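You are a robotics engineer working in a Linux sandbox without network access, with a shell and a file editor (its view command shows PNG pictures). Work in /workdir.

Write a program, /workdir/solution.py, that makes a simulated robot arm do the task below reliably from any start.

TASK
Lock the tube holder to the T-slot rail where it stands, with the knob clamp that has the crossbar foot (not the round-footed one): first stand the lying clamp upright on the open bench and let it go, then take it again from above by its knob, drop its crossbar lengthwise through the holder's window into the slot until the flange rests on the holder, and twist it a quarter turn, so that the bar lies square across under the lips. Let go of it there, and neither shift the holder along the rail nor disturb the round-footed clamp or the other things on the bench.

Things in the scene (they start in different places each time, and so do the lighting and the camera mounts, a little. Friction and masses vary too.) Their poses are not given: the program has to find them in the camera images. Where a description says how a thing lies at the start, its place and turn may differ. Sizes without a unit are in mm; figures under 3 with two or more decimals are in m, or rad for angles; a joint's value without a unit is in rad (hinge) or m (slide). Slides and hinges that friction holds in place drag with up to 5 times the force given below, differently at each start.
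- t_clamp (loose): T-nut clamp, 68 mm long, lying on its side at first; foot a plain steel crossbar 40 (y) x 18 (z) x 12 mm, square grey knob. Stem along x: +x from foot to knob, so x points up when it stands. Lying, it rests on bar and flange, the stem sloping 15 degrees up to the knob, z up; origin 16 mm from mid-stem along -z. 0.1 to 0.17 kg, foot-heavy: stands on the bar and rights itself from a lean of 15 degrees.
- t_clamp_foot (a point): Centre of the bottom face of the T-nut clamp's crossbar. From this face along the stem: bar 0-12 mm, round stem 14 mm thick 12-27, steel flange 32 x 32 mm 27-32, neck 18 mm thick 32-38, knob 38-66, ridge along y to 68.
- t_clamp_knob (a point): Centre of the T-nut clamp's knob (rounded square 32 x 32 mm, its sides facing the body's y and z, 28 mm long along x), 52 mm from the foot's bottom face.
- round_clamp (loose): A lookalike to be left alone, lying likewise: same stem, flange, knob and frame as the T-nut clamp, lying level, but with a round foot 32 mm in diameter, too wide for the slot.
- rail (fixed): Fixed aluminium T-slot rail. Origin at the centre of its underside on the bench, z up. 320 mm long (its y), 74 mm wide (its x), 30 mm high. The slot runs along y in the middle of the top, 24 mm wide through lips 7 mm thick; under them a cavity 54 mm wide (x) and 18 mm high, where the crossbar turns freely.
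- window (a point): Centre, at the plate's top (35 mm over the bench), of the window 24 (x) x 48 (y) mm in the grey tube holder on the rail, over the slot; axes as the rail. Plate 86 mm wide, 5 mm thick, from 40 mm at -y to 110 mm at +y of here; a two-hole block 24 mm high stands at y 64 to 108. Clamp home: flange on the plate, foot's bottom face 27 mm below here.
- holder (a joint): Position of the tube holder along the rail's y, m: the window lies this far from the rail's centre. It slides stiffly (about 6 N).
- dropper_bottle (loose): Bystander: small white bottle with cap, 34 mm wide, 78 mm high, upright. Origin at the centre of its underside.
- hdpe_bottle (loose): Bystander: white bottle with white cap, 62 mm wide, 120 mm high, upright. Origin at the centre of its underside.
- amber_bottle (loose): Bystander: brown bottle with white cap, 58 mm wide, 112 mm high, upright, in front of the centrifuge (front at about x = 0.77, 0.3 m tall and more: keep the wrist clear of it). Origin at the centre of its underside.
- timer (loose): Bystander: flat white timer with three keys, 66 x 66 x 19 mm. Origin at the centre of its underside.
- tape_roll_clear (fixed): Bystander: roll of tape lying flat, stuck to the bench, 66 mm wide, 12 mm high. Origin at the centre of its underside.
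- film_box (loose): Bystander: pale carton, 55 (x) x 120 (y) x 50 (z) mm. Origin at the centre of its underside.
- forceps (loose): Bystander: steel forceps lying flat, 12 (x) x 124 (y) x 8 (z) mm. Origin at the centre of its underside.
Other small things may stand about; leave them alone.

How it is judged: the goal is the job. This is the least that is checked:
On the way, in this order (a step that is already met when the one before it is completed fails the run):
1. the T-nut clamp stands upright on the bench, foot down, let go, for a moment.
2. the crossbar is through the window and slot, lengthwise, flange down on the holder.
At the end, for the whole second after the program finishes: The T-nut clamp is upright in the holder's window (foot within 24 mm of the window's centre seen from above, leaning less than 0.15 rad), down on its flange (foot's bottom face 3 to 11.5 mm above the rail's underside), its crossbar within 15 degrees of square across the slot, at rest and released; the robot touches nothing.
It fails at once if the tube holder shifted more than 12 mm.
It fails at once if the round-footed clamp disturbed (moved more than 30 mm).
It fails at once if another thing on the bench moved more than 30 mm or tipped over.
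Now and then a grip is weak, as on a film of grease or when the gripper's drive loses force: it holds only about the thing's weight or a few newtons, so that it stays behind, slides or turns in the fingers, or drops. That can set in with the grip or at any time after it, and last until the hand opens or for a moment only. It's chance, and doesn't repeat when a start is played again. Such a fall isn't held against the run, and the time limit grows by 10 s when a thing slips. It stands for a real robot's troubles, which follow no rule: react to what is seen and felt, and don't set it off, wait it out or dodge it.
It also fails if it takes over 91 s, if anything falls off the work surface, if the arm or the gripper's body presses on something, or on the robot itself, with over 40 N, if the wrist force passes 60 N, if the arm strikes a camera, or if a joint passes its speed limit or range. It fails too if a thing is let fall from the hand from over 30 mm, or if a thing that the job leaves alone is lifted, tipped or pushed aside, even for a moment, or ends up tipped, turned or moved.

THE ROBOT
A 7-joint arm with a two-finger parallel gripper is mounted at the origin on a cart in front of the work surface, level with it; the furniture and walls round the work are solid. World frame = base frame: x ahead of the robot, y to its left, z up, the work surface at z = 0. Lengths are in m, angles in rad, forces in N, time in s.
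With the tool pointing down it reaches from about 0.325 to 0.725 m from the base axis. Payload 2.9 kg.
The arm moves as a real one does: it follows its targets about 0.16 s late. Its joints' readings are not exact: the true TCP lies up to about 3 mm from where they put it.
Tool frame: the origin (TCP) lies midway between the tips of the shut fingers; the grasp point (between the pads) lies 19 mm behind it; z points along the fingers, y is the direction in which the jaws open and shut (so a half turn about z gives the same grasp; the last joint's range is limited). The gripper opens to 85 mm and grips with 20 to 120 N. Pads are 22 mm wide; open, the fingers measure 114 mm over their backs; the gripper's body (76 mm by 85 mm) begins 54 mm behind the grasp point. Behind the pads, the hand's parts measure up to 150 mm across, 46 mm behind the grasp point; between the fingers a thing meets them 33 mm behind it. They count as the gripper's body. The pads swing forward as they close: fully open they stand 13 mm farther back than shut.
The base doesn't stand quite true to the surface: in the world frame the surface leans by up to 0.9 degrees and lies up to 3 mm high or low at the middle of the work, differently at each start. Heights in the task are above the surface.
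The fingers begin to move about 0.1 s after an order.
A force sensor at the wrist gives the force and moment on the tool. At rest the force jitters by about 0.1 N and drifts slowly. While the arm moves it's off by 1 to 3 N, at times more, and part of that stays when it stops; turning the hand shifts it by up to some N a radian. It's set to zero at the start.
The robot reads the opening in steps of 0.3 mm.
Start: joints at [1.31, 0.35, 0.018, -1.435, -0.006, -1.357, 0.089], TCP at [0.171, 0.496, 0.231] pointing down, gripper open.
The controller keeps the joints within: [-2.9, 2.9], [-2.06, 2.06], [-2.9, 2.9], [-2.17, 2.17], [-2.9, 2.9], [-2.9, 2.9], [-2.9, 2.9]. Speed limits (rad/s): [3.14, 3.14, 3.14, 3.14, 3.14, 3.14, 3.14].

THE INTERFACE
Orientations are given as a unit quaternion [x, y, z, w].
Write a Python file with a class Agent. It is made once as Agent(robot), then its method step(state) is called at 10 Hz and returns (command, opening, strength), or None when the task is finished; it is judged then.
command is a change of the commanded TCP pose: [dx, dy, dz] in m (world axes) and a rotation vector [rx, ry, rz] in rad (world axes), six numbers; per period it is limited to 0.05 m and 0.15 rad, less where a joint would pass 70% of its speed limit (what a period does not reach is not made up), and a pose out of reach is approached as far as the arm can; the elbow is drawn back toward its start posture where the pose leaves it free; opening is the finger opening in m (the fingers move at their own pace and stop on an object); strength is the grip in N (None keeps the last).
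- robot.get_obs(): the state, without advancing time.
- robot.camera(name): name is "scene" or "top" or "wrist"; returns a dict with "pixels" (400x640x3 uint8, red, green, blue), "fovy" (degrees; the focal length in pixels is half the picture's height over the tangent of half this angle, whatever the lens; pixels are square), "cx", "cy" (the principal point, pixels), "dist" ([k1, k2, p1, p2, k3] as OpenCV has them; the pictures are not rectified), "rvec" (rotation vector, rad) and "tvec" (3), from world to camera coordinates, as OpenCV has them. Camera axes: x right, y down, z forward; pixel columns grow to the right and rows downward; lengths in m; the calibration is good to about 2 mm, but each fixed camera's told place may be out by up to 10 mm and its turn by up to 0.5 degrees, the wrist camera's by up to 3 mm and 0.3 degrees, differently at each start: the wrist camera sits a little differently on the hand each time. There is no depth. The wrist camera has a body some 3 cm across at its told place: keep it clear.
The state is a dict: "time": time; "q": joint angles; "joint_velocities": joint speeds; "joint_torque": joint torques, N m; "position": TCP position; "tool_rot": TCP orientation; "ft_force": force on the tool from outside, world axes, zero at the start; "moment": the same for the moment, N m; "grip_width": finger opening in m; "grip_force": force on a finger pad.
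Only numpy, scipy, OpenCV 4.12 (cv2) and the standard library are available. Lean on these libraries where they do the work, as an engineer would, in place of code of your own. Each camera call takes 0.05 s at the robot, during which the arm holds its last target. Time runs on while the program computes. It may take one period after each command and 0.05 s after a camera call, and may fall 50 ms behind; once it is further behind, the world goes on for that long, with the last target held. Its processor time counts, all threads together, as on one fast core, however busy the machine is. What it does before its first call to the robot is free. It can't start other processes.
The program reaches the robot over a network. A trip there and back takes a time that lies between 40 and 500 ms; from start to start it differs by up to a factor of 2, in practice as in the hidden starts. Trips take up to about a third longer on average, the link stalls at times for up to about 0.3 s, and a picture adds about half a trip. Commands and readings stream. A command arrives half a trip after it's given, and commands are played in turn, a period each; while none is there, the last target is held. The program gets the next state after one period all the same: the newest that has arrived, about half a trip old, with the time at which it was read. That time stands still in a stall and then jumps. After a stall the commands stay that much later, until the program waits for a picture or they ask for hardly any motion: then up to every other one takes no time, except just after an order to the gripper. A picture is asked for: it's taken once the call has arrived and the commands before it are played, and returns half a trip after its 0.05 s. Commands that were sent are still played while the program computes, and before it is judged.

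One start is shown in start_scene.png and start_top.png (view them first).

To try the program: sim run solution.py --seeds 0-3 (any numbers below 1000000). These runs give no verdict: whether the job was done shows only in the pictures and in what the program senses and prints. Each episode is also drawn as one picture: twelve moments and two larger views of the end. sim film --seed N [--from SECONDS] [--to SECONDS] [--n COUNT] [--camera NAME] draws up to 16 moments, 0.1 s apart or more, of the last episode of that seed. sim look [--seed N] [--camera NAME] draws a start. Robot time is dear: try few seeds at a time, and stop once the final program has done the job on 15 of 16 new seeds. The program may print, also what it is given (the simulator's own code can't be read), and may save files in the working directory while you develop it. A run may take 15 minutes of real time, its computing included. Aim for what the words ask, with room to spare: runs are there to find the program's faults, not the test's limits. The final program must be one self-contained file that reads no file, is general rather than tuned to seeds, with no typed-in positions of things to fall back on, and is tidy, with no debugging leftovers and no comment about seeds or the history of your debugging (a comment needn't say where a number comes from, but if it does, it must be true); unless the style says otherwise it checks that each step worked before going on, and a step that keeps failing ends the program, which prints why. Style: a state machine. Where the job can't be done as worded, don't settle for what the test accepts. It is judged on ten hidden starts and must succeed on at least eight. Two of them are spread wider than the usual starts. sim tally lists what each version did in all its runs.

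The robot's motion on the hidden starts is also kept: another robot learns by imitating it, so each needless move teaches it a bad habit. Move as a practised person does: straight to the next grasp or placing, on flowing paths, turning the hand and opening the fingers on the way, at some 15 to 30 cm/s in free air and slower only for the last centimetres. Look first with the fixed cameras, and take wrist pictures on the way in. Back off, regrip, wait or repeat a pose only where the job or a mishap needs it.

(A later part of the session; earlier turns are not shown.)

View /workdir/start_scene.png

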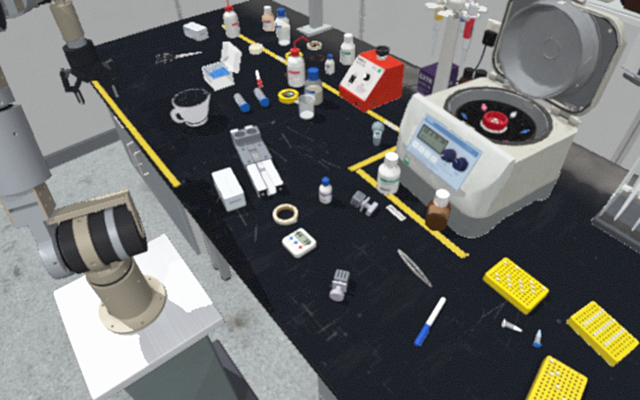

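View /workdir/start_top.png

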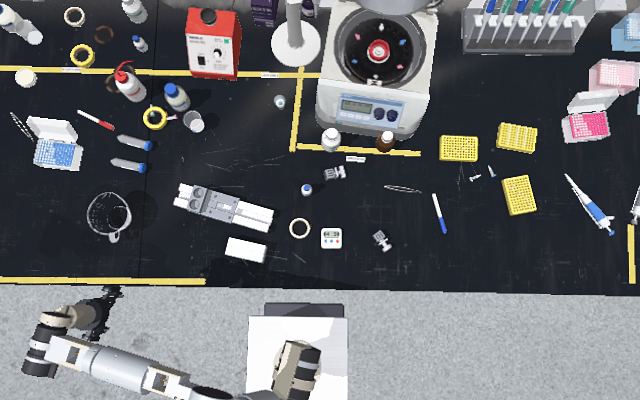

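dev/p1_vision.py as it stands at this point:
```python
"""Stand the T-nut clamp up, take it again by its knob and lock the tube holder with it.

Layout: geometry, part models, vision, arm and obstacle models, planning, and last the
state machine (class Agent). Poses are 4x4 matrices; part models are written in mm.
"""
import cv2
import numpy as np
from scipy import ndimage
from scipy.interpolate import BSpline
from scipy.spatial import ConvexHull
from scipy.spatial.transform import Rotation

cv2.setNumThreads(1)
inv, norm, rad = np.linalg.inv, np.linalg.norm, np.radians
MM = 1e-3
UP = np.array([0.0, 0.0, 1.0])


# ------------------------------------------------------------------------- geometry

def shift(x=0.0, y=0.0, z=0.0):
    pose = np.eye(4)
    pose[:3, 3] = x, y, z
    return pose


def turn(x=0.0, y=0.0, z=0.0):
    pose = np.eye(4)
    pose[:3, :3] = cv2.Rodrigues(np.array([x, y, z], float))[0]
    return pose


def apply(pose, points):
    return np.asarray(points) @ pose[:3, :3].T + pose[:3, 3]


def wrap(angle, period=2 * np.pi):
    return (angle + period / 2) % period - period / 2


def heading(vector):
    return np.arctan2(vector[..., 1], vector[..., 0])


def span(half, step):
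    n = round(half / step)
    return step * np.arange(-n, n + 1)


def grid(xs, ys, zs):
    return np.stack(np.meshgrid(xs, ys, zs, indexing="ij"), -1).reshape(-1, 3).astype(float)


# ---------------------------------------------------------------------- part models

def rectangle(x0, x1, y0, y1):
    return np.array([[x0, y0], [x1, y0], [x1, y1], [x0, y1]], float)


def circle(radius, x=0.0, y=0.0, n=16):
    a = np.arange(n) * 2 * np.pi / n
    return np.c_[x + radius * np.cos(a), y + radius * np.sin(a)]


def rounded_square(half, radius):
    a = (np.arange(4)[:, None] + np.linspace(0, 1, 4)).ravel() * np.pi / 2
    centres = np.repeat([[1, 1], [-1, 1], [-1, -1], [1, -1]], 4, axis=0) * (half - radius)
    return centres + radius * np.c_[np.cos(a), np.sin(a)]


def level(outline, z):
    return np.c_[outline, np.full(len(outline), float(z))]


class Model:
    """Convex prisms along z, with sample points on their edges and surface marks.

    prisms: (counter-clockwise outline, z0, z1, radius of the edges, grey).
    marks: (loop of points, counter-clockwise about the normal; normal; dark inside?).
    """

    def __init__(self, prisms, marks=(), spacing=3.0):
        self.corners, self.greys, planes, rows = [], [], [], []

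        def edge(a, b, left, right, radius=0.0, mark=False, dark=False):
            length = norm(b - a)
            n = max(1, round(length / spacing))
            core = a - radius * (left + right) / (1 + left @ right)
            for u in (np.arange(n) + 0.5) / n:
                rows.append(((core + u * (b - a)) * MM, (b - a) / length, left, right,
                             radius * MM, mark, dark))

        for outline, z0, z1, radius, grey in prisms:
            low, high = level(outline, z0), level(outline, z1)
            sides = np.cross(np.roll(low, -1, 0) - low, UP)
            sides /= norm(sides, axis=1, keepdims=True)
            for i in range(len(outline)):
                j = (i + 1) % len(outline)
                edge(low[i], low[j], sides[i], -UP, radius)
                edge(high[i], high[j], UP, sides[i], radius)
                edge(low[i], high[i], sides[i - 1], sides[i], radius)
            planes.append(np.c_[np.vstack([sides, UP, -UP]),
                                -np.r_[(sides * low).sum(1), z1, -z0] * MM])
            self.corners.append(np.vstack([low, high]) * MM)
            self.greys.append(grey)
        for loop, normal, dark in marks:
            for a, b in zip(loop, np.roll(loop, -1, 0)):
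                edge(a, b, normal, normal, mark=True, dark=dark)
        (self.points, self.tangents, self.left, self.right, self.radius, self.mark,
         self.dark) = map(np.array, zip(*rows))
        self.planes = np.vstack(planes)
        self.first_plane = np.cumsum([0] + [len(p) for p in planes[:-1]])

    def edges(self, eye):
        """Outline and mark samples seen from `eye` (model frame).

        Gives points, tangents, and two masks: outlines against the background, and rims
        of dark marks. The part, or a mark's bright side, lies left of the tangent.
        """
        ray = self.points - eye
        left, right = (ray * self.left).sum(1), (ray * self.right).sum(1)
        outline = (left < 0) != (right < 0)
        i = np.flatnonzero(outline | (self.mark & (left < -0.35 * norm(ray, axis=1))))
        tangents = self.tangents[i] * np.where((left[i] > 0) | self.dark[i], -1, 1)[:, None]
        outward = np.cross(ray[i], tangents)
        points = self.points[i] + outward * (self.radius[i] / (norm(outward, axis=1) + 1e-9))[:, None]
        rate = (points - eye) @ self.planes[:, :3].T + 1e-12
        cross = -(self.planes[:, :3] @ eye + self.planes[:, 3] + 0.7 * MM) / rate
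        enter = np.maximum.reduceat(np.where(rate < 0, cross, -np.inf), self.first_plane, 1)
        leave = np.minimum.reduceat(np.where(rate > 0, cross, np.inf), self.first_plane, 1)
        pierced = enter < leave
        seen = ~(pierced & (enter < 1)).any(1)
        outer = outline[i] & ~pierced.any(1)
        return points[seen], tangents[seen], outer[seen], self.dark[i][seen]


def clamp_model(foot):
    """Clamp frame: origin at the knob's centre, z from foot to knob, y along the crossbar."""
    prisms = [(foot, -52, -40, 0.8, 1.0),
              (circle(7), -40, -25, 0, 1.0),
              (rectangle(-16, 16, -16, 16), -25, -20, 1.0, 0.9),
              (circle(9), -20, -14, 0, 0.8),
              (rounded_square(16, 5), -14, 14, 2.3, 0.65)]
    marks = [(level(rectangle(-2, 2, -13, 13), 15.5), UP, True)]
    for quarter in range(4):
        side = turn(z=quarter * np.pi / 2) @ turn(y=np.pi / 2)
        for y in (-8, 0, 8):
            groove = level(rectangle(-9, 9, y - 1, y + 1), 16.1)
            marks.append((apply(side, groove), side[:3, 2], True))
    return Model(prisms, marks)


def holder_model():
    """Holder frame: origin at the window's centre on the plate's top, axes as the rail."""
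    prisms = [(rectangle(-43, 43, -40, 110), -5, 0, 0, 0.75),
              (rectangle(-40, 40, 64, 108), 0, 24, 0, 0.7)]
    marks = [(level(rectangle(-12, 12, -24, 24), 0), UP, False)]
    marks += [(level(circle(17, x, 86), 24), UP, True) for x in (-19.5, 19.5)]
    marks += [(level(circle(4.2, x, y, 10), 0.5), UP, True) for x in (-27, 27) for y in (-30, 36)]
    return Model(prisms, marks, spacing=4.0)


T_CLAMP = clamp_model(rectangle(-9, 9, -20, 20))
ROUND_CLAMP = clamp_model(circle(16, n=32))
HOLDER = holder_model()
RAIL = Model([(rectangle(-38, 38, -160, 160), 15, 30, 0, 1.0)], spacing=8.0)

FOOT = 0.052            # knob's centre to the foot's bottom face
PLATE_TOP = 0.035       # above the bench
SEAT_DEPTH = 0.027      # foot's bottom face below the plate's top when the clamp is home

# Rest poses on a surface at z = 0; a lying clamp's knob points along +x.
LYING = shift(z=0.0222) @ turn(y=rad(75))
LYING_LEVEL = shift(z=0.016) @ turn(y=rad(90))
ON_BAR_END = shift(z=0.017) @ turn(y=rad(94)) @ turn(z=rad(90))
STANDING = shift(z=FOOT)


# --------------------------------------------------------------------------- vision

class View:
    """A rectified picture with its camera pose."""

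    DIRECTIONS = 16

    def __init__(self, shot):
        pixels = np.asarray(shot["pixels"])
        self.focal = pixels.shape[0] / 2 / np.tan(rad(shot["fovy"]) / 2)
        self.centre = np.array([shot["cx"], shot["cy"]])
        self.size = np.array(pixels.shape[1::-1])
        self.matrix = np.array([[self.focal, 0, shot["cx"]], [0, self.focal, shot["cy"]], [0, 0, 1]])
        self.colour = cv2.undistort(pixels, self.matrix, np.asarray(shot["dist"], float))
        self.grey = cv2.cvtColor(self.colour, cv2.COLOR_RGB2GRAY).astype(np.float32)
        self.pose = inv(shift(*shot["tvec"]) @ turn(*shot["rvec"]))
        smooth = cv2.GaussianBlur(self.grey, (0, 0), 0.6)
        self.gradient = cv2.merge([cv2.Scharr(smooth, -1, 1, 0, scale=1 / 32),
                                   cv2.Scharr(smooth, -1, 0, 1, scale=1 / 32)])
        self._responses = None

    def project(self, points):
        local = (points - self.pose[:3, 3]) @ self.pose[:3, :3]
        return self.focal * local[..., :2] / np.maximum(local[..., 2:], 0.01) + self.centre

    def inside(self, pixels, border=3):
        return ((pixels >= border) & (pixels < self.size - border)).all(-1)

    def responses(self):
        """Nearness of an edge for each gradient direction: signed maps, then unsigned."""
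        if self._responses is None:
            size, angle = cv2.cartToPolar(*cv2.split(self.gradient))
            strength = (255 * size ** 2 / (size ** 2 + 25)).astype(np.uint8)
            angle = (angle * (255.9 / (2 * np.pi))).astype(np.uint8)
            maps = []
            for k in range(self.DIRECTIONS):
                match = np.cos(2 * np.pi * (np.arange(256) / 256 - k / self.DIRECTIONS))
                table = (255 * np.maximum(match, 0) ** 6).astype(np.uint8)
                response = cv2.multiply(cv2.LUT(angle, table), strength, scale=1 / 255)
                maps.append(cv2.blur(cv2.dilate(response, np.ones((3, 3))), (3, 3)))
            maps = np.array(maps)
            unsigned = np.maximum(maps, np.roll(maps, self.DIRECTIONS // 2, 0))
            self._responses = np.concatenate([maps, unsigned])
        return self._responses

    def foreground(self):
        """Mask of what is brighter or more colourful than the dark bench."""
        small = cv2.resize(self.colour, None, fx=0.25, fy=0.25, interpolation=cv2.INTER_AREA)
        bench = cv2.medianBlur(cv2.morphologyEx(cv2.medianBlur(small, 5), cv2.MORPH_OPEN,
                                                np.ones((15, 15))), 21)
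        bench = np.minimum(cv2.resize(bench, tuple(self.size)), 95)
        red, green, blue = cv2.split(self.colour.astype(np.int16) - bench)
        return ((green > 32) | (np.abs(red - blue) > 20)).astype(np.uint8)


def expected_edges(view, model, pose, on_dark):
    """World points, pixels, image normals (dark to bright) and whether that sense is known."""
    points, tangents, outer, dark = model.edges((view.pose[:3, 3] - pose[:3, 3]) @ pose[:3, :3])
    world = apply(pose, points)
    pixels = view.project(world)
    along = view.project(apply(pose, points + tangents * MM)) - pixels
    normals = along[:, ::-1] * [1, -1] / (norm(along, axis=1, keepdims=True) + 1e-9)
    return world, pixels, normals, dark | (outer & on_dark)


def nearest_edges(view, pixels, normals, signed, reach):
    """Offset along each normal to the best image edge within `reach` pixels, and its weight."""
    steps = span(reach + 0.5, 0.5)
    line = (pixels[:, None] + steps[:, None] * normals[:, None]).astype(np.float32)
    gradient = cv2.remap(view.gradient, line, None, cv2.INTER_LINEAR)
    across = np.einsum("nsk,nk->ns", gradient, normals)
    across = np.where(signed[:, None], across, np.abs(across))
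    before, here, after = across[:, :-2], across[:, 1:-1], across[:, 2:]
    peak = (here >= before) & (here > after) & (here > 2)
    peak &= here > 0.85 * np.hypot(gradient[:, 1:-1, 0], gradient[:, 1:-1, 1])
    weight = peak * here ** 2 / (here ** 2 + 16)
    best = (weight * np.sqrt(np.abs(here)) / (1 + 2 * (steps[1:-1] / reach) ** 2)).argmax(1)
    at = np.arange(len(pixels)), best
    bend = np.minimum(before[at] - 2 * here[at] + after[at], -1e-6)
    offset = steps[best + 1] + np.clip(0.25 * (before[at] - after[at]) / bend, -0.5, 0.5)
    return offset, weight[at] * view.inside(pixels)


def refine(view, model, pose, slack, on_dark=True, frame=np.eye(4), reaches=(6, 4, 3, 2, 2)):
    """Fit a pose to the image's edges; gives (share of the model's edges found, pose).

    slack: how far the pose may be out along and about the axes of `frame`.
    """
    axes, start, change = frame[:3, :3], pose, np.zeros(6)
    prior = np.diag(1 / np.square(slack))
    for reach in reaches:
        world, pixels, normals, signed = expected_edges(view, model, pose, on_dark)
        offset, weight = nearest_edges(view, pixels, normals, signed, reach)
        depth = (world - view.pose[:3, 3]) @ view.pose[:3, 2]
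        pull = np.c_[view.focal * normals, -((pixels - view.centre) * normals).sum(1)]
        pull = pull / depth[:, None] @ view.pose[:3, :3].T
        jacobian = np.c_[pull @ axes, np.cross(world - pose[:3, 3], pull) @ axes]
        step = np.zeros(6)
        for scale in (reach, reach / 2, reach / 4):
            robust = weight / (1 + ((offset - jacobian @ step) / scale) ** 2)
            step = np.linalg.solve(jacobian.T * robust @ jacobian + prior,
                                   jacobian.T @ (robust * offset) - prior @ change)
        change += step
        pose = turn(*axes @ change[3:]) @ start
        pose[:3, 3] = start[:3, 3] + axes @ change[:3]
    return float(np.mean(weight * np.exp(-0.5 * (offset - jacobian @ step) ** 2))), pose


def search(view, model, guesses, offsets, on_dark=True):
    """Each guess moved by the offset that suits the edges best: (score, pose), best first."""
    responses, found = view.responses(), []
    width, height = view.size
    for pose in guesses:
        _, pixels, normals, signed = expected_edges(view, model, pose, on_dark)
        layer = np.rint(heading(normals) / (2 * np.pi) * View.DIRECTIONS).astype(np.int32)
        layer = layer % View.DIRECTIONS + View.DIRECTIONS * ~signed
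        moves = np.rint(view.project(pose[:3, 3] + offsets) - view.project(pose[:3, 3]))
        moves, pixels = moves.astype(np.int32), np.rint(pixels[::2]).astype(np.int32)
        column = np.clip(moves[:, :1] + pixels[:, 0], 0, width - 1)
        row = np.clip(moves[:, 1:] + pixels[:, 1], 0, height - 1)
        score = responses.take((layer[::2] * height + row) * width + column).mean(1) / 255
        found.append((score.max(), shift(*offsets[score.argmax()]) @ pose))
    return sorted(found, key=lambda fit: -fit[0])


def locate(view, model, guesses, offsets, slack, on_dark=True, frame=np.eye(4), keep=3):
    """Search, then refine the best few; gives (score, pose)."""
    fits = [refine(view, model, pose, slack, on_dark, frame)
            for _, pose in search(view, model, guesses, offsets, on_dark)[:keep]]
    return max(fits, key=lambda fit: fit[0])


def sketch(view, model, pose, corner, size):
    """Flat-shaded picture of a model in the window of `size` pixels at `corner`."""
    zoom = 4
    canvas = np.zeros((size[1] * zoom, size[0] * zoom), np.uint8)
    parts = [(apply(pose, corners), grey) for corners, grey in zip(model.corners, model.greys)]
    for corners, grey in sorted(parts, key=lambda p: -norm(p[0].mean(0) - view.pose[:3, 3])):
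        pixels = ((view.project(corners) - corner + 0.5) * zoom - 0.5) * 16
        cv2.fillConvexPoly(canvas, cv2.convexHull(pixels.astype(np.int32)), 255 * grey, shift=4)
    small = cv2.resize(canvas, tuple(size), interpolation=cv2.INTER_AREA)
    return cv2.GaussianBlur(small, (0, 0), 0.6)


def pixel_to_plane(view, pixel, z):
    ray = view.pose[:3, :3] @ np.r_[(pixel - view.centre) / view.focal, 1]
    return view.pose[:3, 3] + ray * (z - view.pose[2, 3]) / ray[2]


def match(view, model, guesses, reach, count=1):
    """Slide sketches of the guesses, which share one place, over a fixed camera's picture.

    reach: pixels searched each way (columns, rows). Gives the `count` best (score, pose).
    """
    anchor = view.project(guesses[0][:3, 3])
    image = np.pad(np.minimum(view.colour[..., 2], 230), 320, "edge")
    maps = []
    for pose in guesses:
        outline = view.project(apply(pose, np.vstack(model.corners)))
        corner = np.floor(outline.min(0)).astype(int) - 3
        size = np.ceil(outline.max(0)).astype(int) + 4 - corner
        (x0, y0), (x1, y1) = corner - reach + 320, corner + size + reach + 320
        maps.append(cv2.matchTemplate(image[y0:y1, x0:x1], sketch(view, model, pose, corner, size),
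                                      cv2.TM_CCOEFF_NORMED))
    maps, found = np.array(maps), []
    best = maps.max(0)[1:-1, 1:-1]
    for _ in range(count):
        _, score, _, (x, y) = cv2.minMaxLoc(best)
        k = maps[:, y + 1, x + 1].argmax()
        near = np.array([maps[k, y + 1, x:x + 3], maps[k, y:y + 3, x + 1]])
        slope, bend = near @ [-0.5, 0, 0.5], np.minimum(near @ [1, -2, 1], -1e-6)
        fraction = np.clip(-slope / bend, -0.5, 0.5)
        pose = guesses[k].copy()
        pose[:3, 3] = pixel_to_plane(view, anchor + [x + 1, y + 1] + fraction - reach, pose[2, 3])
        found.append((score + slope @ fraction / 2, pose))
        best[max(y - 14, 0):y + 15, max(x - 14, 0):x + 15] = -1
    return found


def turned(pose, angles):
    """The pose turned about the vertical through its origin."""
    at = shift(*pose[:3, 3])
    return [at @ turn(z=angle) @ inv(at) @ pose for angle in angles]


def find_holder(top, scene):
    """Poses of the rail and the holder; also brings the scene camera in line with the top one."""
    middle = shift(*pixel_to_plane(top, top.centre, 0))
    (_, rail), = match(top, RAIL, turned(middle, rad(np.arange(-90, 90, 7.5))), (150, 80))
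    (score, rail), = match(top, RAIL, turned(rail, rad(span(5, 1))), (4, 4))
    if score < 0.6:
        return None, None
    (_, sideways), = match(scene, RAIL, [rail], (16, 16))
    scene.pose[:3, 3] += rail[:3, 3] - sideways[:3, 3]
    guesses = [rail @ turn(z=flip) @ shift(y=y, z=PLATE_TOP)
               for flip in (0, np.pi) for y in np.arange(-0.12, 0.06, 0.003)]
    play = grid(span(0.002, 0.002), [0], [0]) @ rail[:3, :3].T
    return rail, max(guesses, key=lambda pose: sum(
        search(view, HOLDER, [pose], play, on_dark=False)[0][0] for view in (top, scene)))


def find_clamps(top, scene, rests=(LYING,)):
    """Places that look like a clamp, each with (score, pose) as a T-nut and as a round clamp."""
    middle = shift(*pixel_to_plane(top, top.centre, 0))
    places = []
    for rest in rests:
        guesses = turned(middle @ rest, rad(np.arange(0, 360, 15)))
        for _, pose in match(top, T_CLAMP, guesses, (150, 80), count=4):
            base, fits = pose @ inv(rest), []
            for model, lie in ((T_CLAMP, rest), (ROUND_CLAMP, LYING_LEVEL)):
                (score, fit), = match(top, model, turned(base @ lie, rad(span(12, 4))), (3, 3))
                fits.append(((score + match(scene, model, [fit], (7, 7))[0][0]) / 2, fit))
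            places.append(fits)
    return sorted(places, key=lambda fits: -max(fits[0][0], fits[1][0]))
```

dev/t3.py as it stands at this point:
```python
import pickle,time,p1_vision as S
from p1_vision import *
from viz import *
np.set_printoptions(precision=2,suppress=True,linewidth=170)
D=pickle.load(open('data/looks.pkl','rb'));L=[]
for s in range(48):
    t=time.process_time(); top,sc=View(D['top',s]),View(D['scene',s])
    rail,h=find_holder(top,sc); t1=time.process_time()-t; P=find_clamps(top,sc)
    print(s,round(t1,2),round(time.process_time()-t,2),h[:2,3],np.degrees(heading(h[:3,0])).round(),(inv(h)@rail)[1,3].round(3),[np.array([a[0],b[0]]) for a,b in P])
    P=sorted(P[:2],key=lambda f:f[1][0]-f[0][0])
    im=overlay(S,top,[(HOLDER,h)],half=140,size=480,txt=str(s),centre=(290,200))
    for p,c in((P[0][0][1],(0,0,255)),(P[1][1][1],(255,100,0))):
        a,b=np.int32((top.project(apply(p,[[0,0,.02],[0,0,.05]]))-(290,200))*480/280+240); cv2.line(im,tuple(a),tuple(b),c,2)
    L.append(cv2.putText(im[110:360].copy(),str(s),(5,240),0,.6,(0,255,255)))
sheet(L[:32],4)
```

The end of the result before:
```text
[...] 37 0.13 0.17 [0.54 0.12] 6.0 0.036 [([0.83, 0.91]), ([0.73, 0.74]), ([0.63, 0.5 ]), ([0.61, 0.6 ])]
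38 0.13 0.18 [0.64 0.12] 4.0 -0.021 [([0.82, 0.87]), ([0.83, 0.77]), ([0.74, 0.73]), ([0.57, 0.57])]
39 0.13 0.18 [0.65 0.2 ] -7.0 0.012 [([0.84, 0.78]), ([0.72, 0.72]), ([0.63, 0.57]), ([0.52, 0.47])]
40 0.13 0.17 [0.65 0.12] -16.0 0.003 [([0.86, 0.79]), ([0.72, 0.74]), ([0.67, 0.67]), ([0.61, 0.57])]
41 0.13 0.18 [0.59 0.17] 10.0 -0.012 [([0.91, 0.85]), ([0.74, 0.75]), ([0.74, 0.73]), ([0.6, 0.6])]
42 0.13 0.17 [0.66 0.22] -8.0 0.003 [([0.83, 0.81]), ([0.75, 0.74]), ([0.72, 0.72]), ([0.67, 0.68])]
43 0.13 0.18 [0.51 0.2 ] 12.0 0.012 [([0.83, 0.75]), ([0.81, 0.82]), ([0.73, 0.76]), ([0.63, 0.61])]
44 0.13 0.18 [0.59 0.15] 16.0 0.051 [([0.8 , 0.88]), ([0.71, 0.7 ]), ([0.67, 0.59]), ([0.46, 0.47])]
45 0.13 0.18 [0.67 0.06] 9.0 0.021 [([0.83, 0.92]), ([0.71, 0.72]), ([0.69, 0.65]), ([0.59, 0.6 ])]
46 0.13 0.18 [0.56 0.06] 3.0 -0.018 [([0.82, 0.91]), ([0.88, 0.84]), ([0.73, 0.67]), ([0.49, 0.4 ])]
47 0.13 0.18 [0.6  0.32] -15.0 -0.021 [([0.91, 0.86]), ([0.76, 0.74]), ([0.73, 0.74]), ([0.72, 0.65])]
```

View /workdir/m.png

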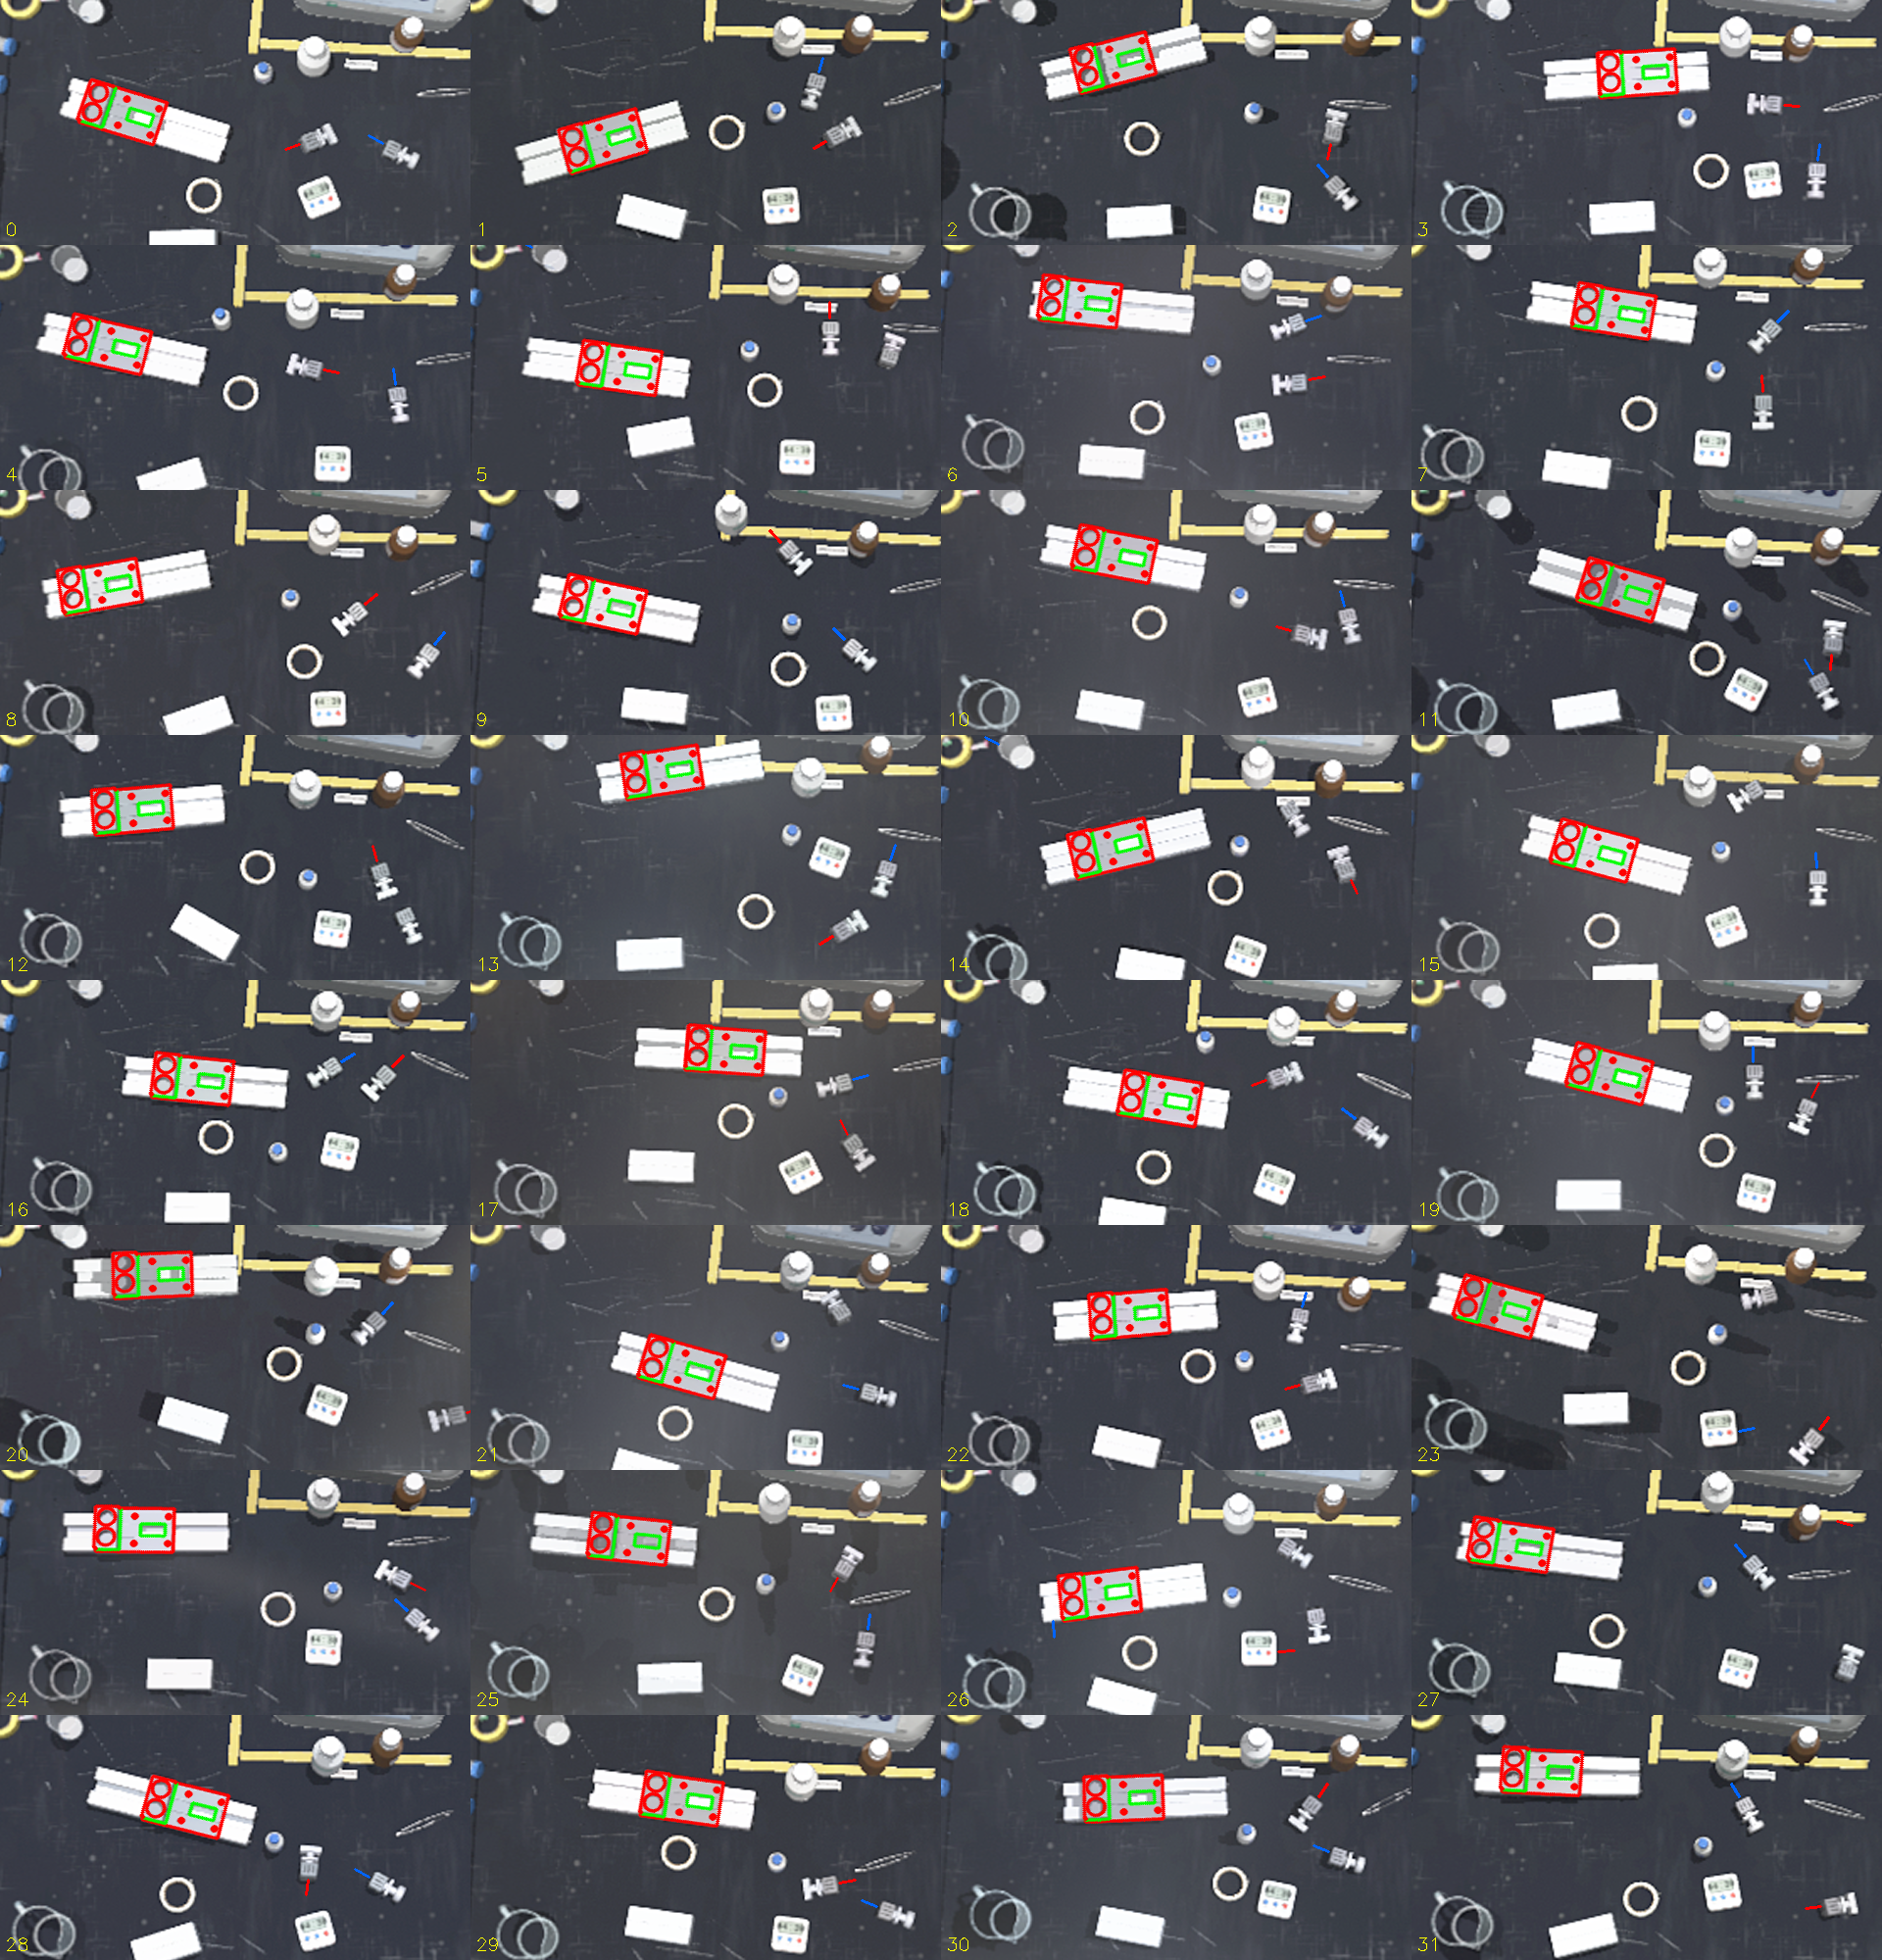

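```bash
cd /workdir; python3 - <<'E'
s=open('dev/p1_vision.py').read()
a=s.index("def find_clamps")
s=s[:a]+'''def find_clamps(top, scene, rest=LYING):
    """Places that look like a clamp, each with (score, pose) as a T-nut and as a round clamp."""
    middle = shift(*pixel_to_plane(top, top.centre, 0))
    around = rad(np.arange(0, 360, 15))
    peaks = [pose for _, pose in match(top, T_CLAMP, turned(middle @ rest, around), (170, 90), 40)
             if within_reach(pose[:3, 3])]
    slack = [0.004, 0.004, 1e-4, 1e-3, 1e-3, 0.1]
    places = []
    for peak in peaks[:10]:
        rough = search(top, T_CLAMP, turned(peak, around), grid(span(0.04, 0.0032), span(0.04, 0.0032), [0]))
        options = []
        for guess in [peak] + [pose for _, pose in rough[:1]]:
            fits = []
            for model, lie in ((T_CLAMP, rest), (ROUND_CLAMP, LYING_LEVEL)):
                (a, pose), = match(top, model, turned(guess @ inv(rest) @ lie, rad(span(10, 5))), (3, 3))
                (b, aside), = match(scene, model, [pose], (9, 9))
                c, pose = refine(top, model, pose, slack, reaches=(1.5, 1.5))
                d, _ = refine(scene, model, aside, slack, reaches=(1.5, 1.5))
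                fits.append(((a + b + c + d) / 4, pose, np.array([a,b,c,d])))
            options.append(fits)
        places.append(max(options, key=lambda fits: max(fits[0][0], fits[1][0])))
    return sorted(places, key=lambda fits: -max(fits[0][0], fits[1][0]))
'''
s=s.replace('''def grid(xs''','''def within_reach(point):
    return 0.25 < point[0] < 0.76 and norm(point[:2]) < 0.8


def grid(xs''')
open('dev/p1_vision.py','w').write(s)
s=open('dev/t3.py').read()
s=s.replace("h[:2,3],np.degrees(heading(h[:3,0])).round(),(inv(h)@rail)[1,3].round(3),[np.array([a[0],b[0]]) for a,b in P])","(sc.pose-View(D['scene',s]).pose)[:2,3]*100,[np.array([a[0],b[0]]) for a,b in P[:4]],P[1][0][2],P[1][1][2],P[2][0][2])").replace("sheet(L[:32],4)","sheet([l[:,200:] for l in L],7)")
open('dev/t3.py','w').write(s)
E
python3 dev/t3.py | sed 's/array//g'
```

View /workdir/m.png

```text
0 0.19 0.61 [-0.13 -1.43] [([0.6 , 0.72]), ([0.71, 0.64]), ([0.51, 0.47]), ([0.43, 0.43])] [0.93 0.91 0.54 0.46] [0.89 0.84 0.44 0.39] [0.69 0.72 0.4  0.21]
1 0.14 0.58 [-0.12 -2.93] [([0.6 , 0.71]), ([0.69, 0.62]), ([0.54, 0.46]), ([0.47, 0.51])] [0.9  0.93 0.5  0.43] [0.86 0.82 0.45 0.35] [0.75 0.72 0.38 0.32]
2 0.14 0.57 [-0.3  -1.61] [([0.63, 0.71]), ([0.66, 0.57]), ([0.52, 0.5 ]), ([0.45, 0.48])] [0.83 0.82 0.51 0.47] [0.8  0.75 0.47 0.29] [0.69 0.71 0.41 0.27]
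3 0.13 0.55 [-1.07 -2.33] [([0.6 , 0.72]), ([0.69, 0.61]), ([0.51, 0.47]), ([0.41, 0.42])] [0.91 0.91 0.47 0.47] [0.89 0.83 0.44 0.29] [0.73 0.73 0.39 0.2 ]
4 0.13 0.55 [0.98 2.15] [([0.58, 0.7 ]), ([0.7 , 0.59]), ([0.5 , 0.54]), ([0.46, 0.49])] [0.91 0.89 0.48 0.51] [0.9  0.76 0.38 0.34] [0.75 0.7  0.35 0.22]
5 0.14 0.56 [-0.71 -3.65] [([0.53, 0.58]), ([0.48, 0.45]), ([0.47, 0.45]), ([0.45, 0.44])] [0.81 0.51 0.41 0.19] [0.79 0.47 0.37 0.16] [0.8  0.5  0.4  0.17]
6 0.14 0.57 [-0.64 -1.48] [([0.7 , 0.62]), ([0.52, 0.6 ]), ([0.53, 0.47]), ([0.47, 0.45])] [0.85 0.64 0.36 0.23] [0.88 0.7  0.45 0.39] [0.72 0.73 0.37 0.3 ]
7 0.14 0.55 [-0.35 -1.57] [([0.71, 0.63]), ([0.6 , 0.66]), ([0.49, 0.48]), ([0.42, 0.46])] [0.91 0.69 0.49 0.3 ] [0.91 0.8  0.55 0.36] [0.72 0.65 0.42 0.17]
8 0.14 0.57 [-0.17 -2.33] [([0.7 , 0.65]), ([0.61, 0.69]), ([0.52, 0.46]), ([0.43, 0.41])] [0.91 0.82 0.41 0.29] [0.93 0.91 0.49 0.45] [0.71 0.72 0.37 0.28]
9 0.13 0.55 [-0.73 -3.74] [([0.65, 0.61]), ([0.57, 0.63]), ([0.52, 0.48]), ([0.47, 0.45])] [0.82 0.78 0.36 0.32] [0.93 0.81 0.36 0.43] [0.64 0.85 0.17 0.4 ]
10 0.14 0.56 [-0.64 -2.06] [([0.59, 0.73]), ([0.72, 0.63]), ([0.53, 0.56]), ([0.54, 0.47])] [0.9  0.94 0.49 0.55] [0.89 0.84 0.41 0.4 ] [0.77 0.72 0.32 0.29]
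11 0.13 0.55 [-0.3  -2.13] [([0.65, 0.75]), ([0.7 , 0.58]), ([0.57, 0.5 ]), ([0.49, 0.48])] [0.9  0.89 0.51 0.5 ] [0.83 0.78 0.41 0.3 ] [0.66 0.8  0.4  0.4 ]
12 0.14 0.56 [-0.28 -2.44] [([0.69, 0.62]), ([0.51, 0.52]), ([0.49, 0.44]), ([0.47, 0.48])] [0.85 0.6  0.35 0.26] [0.94 0.62 0.32 0.22] [0.65 0.8  0.17 0.33]
13 0.13 0.55 [-0.34 -2.44] [([0.62, 0.72]), ([0.71, 0.66]), ([0.5 , 0.54]), ([0.47, 0.49])] [0.93 0.93 0.48 0.49] [0.9  0.83 0.51 0.41] [0.76 0.63 0.36 0.23]
14 0.13 0.54 [-0.36 -2.29] [([0.73, 0.58]), ([0.52, 0.62]), ([0.53, 0.5 ]), ([0.44, 0.45])] [0.61 0.74 0.31 0.41] [0.65 0.78 0.46 0.58] [0.7  0.69 0.4  0.32]
15 0.13 0.53 [ 0.17 -1.47] [([0.59, 0.71]), ([0.56, 0.52]), ([0.5 , 0.45]), ([0.46, 0.41])] [0.77 0.7  0.44 0.34] [0.71 0.66 0.45 0.25] [0.68 0.73 0.33 0.25]
16 0.14 0.56 [-0.44 -1.85] [([0.72, 0.64]), ([0.58, 0.68]), ([0.51, 0.46]), ([0.45, 0.51])] [0.87 0.77 0.39 0.26] [0.92 0.88 0.52 0.42] [0.67 0.75 0.31 0.31]
17 0.13 0.53 [-0.42 -1.19] [([0.73, 0.63]), ([0.58, 0.69]), ([0.5 , 0.48]), ([0.43, 0.4 ])] [0.86 0.79 0.41 0.25] [0.91 0.9  0.51 0.43] [0.69 0.72 0.39 0.21]
18 0.13 0.54 [ 0.05 -1.12] [([0.6 , 0.73]), ([0.67, 0.62]), ([0.52, 0.43]), ([0.47, 0.51])] [0.92 0.85 0.45 0.47] [0.89 0.8  0.41 0.38] [0.61 0.73 0.37 0.37]
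19 0.13 0.55 [-0.22 -1.52] [([0.72, 0.6 ]), ([0.61, 0.7 ]), ([0.47, 0.53]), ([0.51, 0.51])] [0.88 0.83 0.43 0.28] [0.89 0.91 0.46 0.55] [0.74 0.63 0.32 0.19]
20 0.13 0.55 [-0.27 -1.84] [([0.77, 0.64]), ([0.63, 0.72]), ([0.52, 0.5 ]), ([0.39, 0.42])] [0.9  0.82 0.47 0.32] [0.92 0.94 0.58 0.43] [0.69 0.69 0.4  0.31]
21 0.13 0.54 [ 0.11 -0.91] [([0.55, 0.7 ]), ([0.54, 0.47]), ([0.53, 0.45]), ([0.47, 0.46])] [0.67 0.75 0.39 0.34] [0.69 0.66 0.29 0.26] [0.65 0.63 0.35 0.48]
22 0.13 0.55 [-0.31 -2.16] [([0.68, 0.61]), ([0.68, 0.6 ]), ([0.53, 0.59]), ([0.5 , 0.47])] [0.9  0.89 0.42 0.49] [0.86 0.81 0.38 0.37] [0.9  0.6  0.38 0.22]
23 0.13 0.55 [-0.53 -2.57] [([0.69, 0.66]), ([0.53, 0.49]), ([0.46, 0.47]), ([0.43, 0.42])] [0.75 0.73 0.4  0.25] [0.71 0.67 0.31 0.25] [0.77 0.52 0.29 0.26]
24 0.13 0.55 [-0.66 -2.17] [([0.6 , 0.72]), ([0.7, 0.6]), ([0.5 , 0.46]), ([0.44, 0.46])] [0.9  0.88 0.47 0.56] [0.9  0.75 0.37 0.37] [0.68 0.72 0.35 0.25]
25 0.13 0.54 [-0.3  -1.97] [([0.61, 0.73]), ([0.67, 0.62]), ([0.55, 0.5 ]), ([0.52, 0.49])] [0.89 0.86 0.53 0.41] [0.85 0.79 0.53 0.29] [0.66 0.79 0.4  0.35]
26 0.13 0.56 [-1.    4.87] [([0.48, 0.45]), ([0.45, 0.44]), ([0.43, 0.39]), ([0.39, 0.37])] [0.92 0.28 0.53 0.09] [0.89 0.3  0.48 0.09] [0.77 0.44 0.34 0.19]
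27 0.14 0.58 [-0.53 -2.86] [([0.65, 0.76]), ([0.45, 0.44]), ([0.44, 0.41]), ([0.43, 0.38])] [0.7  0.53 0.4  0.18] [0.65 0.57 0.3  0.25] [0.72 0.72 0.18 0.14]
28 0.14 0.58 [-0.   -1.07] [([0.61, 0.73]), ([0.68, 0.6 ]), ([0.67, 0.59]), ([0.56, 0.54])] [0.89 0.86 0.49 0.46] [0.86 0.78 0.46 0.29] [0.87 0.86 0.48 0.47]
29 0.14 0.56 [-0.6  -2.11] [([0.59, 0.75]), ([0.72, 0.64]), ([0.5 , 0.49]), ([0.45, 0.44])] [0.93 0.92 0.53 0.51] [0.91 0.83 0.5  0.32] [0.74 0.67 0.39 0.19]
30 0.13 0.56 [-0.61 -1.88] [([0.75, 0.66]), ([0.61, 0.74]), ([0.5 , 0.47]), ([0.49, 0.48])] [0.8  0.87 0.4  0.35] [0.92 0.96 0.51 0.59] [0.65 0.82 0.16 0.38]
31 0.14 0.57 [-0.46 -1.76] [([0.59, 0.69]), ([0.67, 0.58]), ([0.67, 0.6 ]), ([0.51, 0.46])] [0.87 0.9  0.45 0.46] [0.83 0.77 0.41 0.33] [0.87 0.9  0.43 0.47]
32 0.14 0.57 [-0.71 -2.3 ] [([0.58, 0.69]), ([0.55, 0.53]), ([0.53, 0.46]), ([0.45, 0.49])] [0.76 0.64 0.49 0.31] [0.8  0.55 0.45 0.32] [0.71 0.73 0.37 0.31]
33 0.13 0.56 [-0.56 -1.57] [([0.61, 0.7 ]), ([0.56, 0.5 ]), ([0.47, 0.48]), ([0.43, 0.41])] [0.76 0.74 0.3  0.43] [0.73 0.63 0.34 0.29] [0.67 0.68 0.35 0.19]
34 0.14 0.56 [-1.23  7.02] [([0.46, 0.45]), ([0.44, 0.39]), ([0.37, 0.41]), ([0.41, 0.37])] [0.63 0.68 0.27 0.18] [0.62 0.62 0.21 0.14] [0.85 0.2  0.39 0.04]
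35 0.13 0.56 [-0.45 -1.99] [([0.73, 0.62]), ([0.58, 0.7 ]), ([0.5 , 0.49]), ([0.44, 0.42])] [0.8  0.83 0.33 0.35] [0.92 0.9  0.38 0.61] [0.68 0.68 0.38 0.27]
36 0.13 0.55 [-0.55 -1.59] [([0.7 , 0.61]), ([0.69, 0.62]), ([0.58, 0.67]), ([0.49, 0.48])] [0.89 0.93 0.45 0.51] [0.86 0.82 0.4  0.38] [0.88 0.7  0.45 0.31]
37 0.13 0.56 [-0.01 -0.67] [([0.59, 0.69]), ([0.48, 0.47]), ([0.46, 0.42]), ([0.43, 0.38])] [0.72 0.64 0.4  0.14] [0.67 0.67 0.3  0.23] [0.8  0.43 0.45 0.17]
38 0.14 0.56 [-0.58 -1.72] [([0.6 , 0.72]), ([0.65, 0.62]), ([0.49, 0.47]), ([0.44, 0.44])] [0.95 0.81 0.49 0.35] [0.92 0.7  0.45 0.4 ] [0.67 0.64 0.38 0.25]
39 0.13 0.55 [-0.25 -1.68] [([0.66, 0.59]), ([0.49, 0.47]), ([0.42, 0.41]), ([0.41, 0.41])] [0.61 0.71 0.38 0.25] [0.59 0.67 0.37 0.26] [0.72 0.68 0.15 0.15]
40 0.13 0.57 [-0.44 -2.46] [([0.72, 0.64]), ([0.51, 0.58]), ([0.55, 0.48]), ([0.47, 0.45])] [0.6  0.67 0.37 0.41] [0.64 0.63 0.48 0.59] [0.66 0.77 0.42 0.37]
41 0.14 0.57 [-0.31 -1.74] [([0.69, 0.62]), ([0.69, 0.6 ]), ([0.54, 0.6 ]), ([0.48, 0.48])] [0.91 0.91 0.44 0.5 ] [0.86 0.8  0.4  0.35] [0.91 0.57 0.48 0.19]
42 0.13 0.56 [-0.68 -2.69] [([0.67, 0.61]), ([0.59, 0.62]), ([0.48, 0.44]), ([0.42, 0.45])] [0.88 0.75 0.44 0.27] [0.92 0.74 0.54 0.27] [0.68 0.62 0.38 0.24]
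43 0.14 0.57 [-0.34 -2.84] [([0.74, 0.62]), ([0.59, 0.63]), ([0.5 , 0.44]), ([0.42, 0.45])] [0.9  0.71 0.47 0.27] [0.9  0.75 0.45 0.42] [0.72 0.7  0.36 0.23]
44 0.14 0.58 [-0.8  -2.99] [([0.6 , 0.69]), ([0.54, 0.52]), ([0.51, 0.45]), ([0.44, 0.42])] [0.65 0.79 0.42 0.3 ] [0.69 0.73 0.39 0.26] [0.74 0.69 0.4  0.19]
45 0.14 0.59 [ 0.06 -1.04] [([0.63, 0.72]), ([0.57, 0.5 ]), ([0.57, 0.5 ]), ([0.44, 0.37])] [0.9  0.49 0.49 0.41] [0.91 0.38 0.43 0.29] [0.67 0.77 0.41 0.42]
46 0.14 0.56 [-0.02 -1.56] [([0.62, 0.75]), ([0.69, 0.63]), ([0.51, 0.46]), ([0.49, 0.5 ])] [0.9  0.86 0.5  0.49] [0.88 0.79 0.45 0.39] [0.72 0.73 0.35 0.24]
47 0.14 0.57 [-0.21 -1.56] [([0.7 , 0.63]), ([0.68, 0.62]), ([0.53, 0.62]), ([0.52, 0.47])] [0.89 0.9  0.47 0.47] [0.85 0.84 0.42 0.36] [0.89 0.63 0.4  0.19]
```

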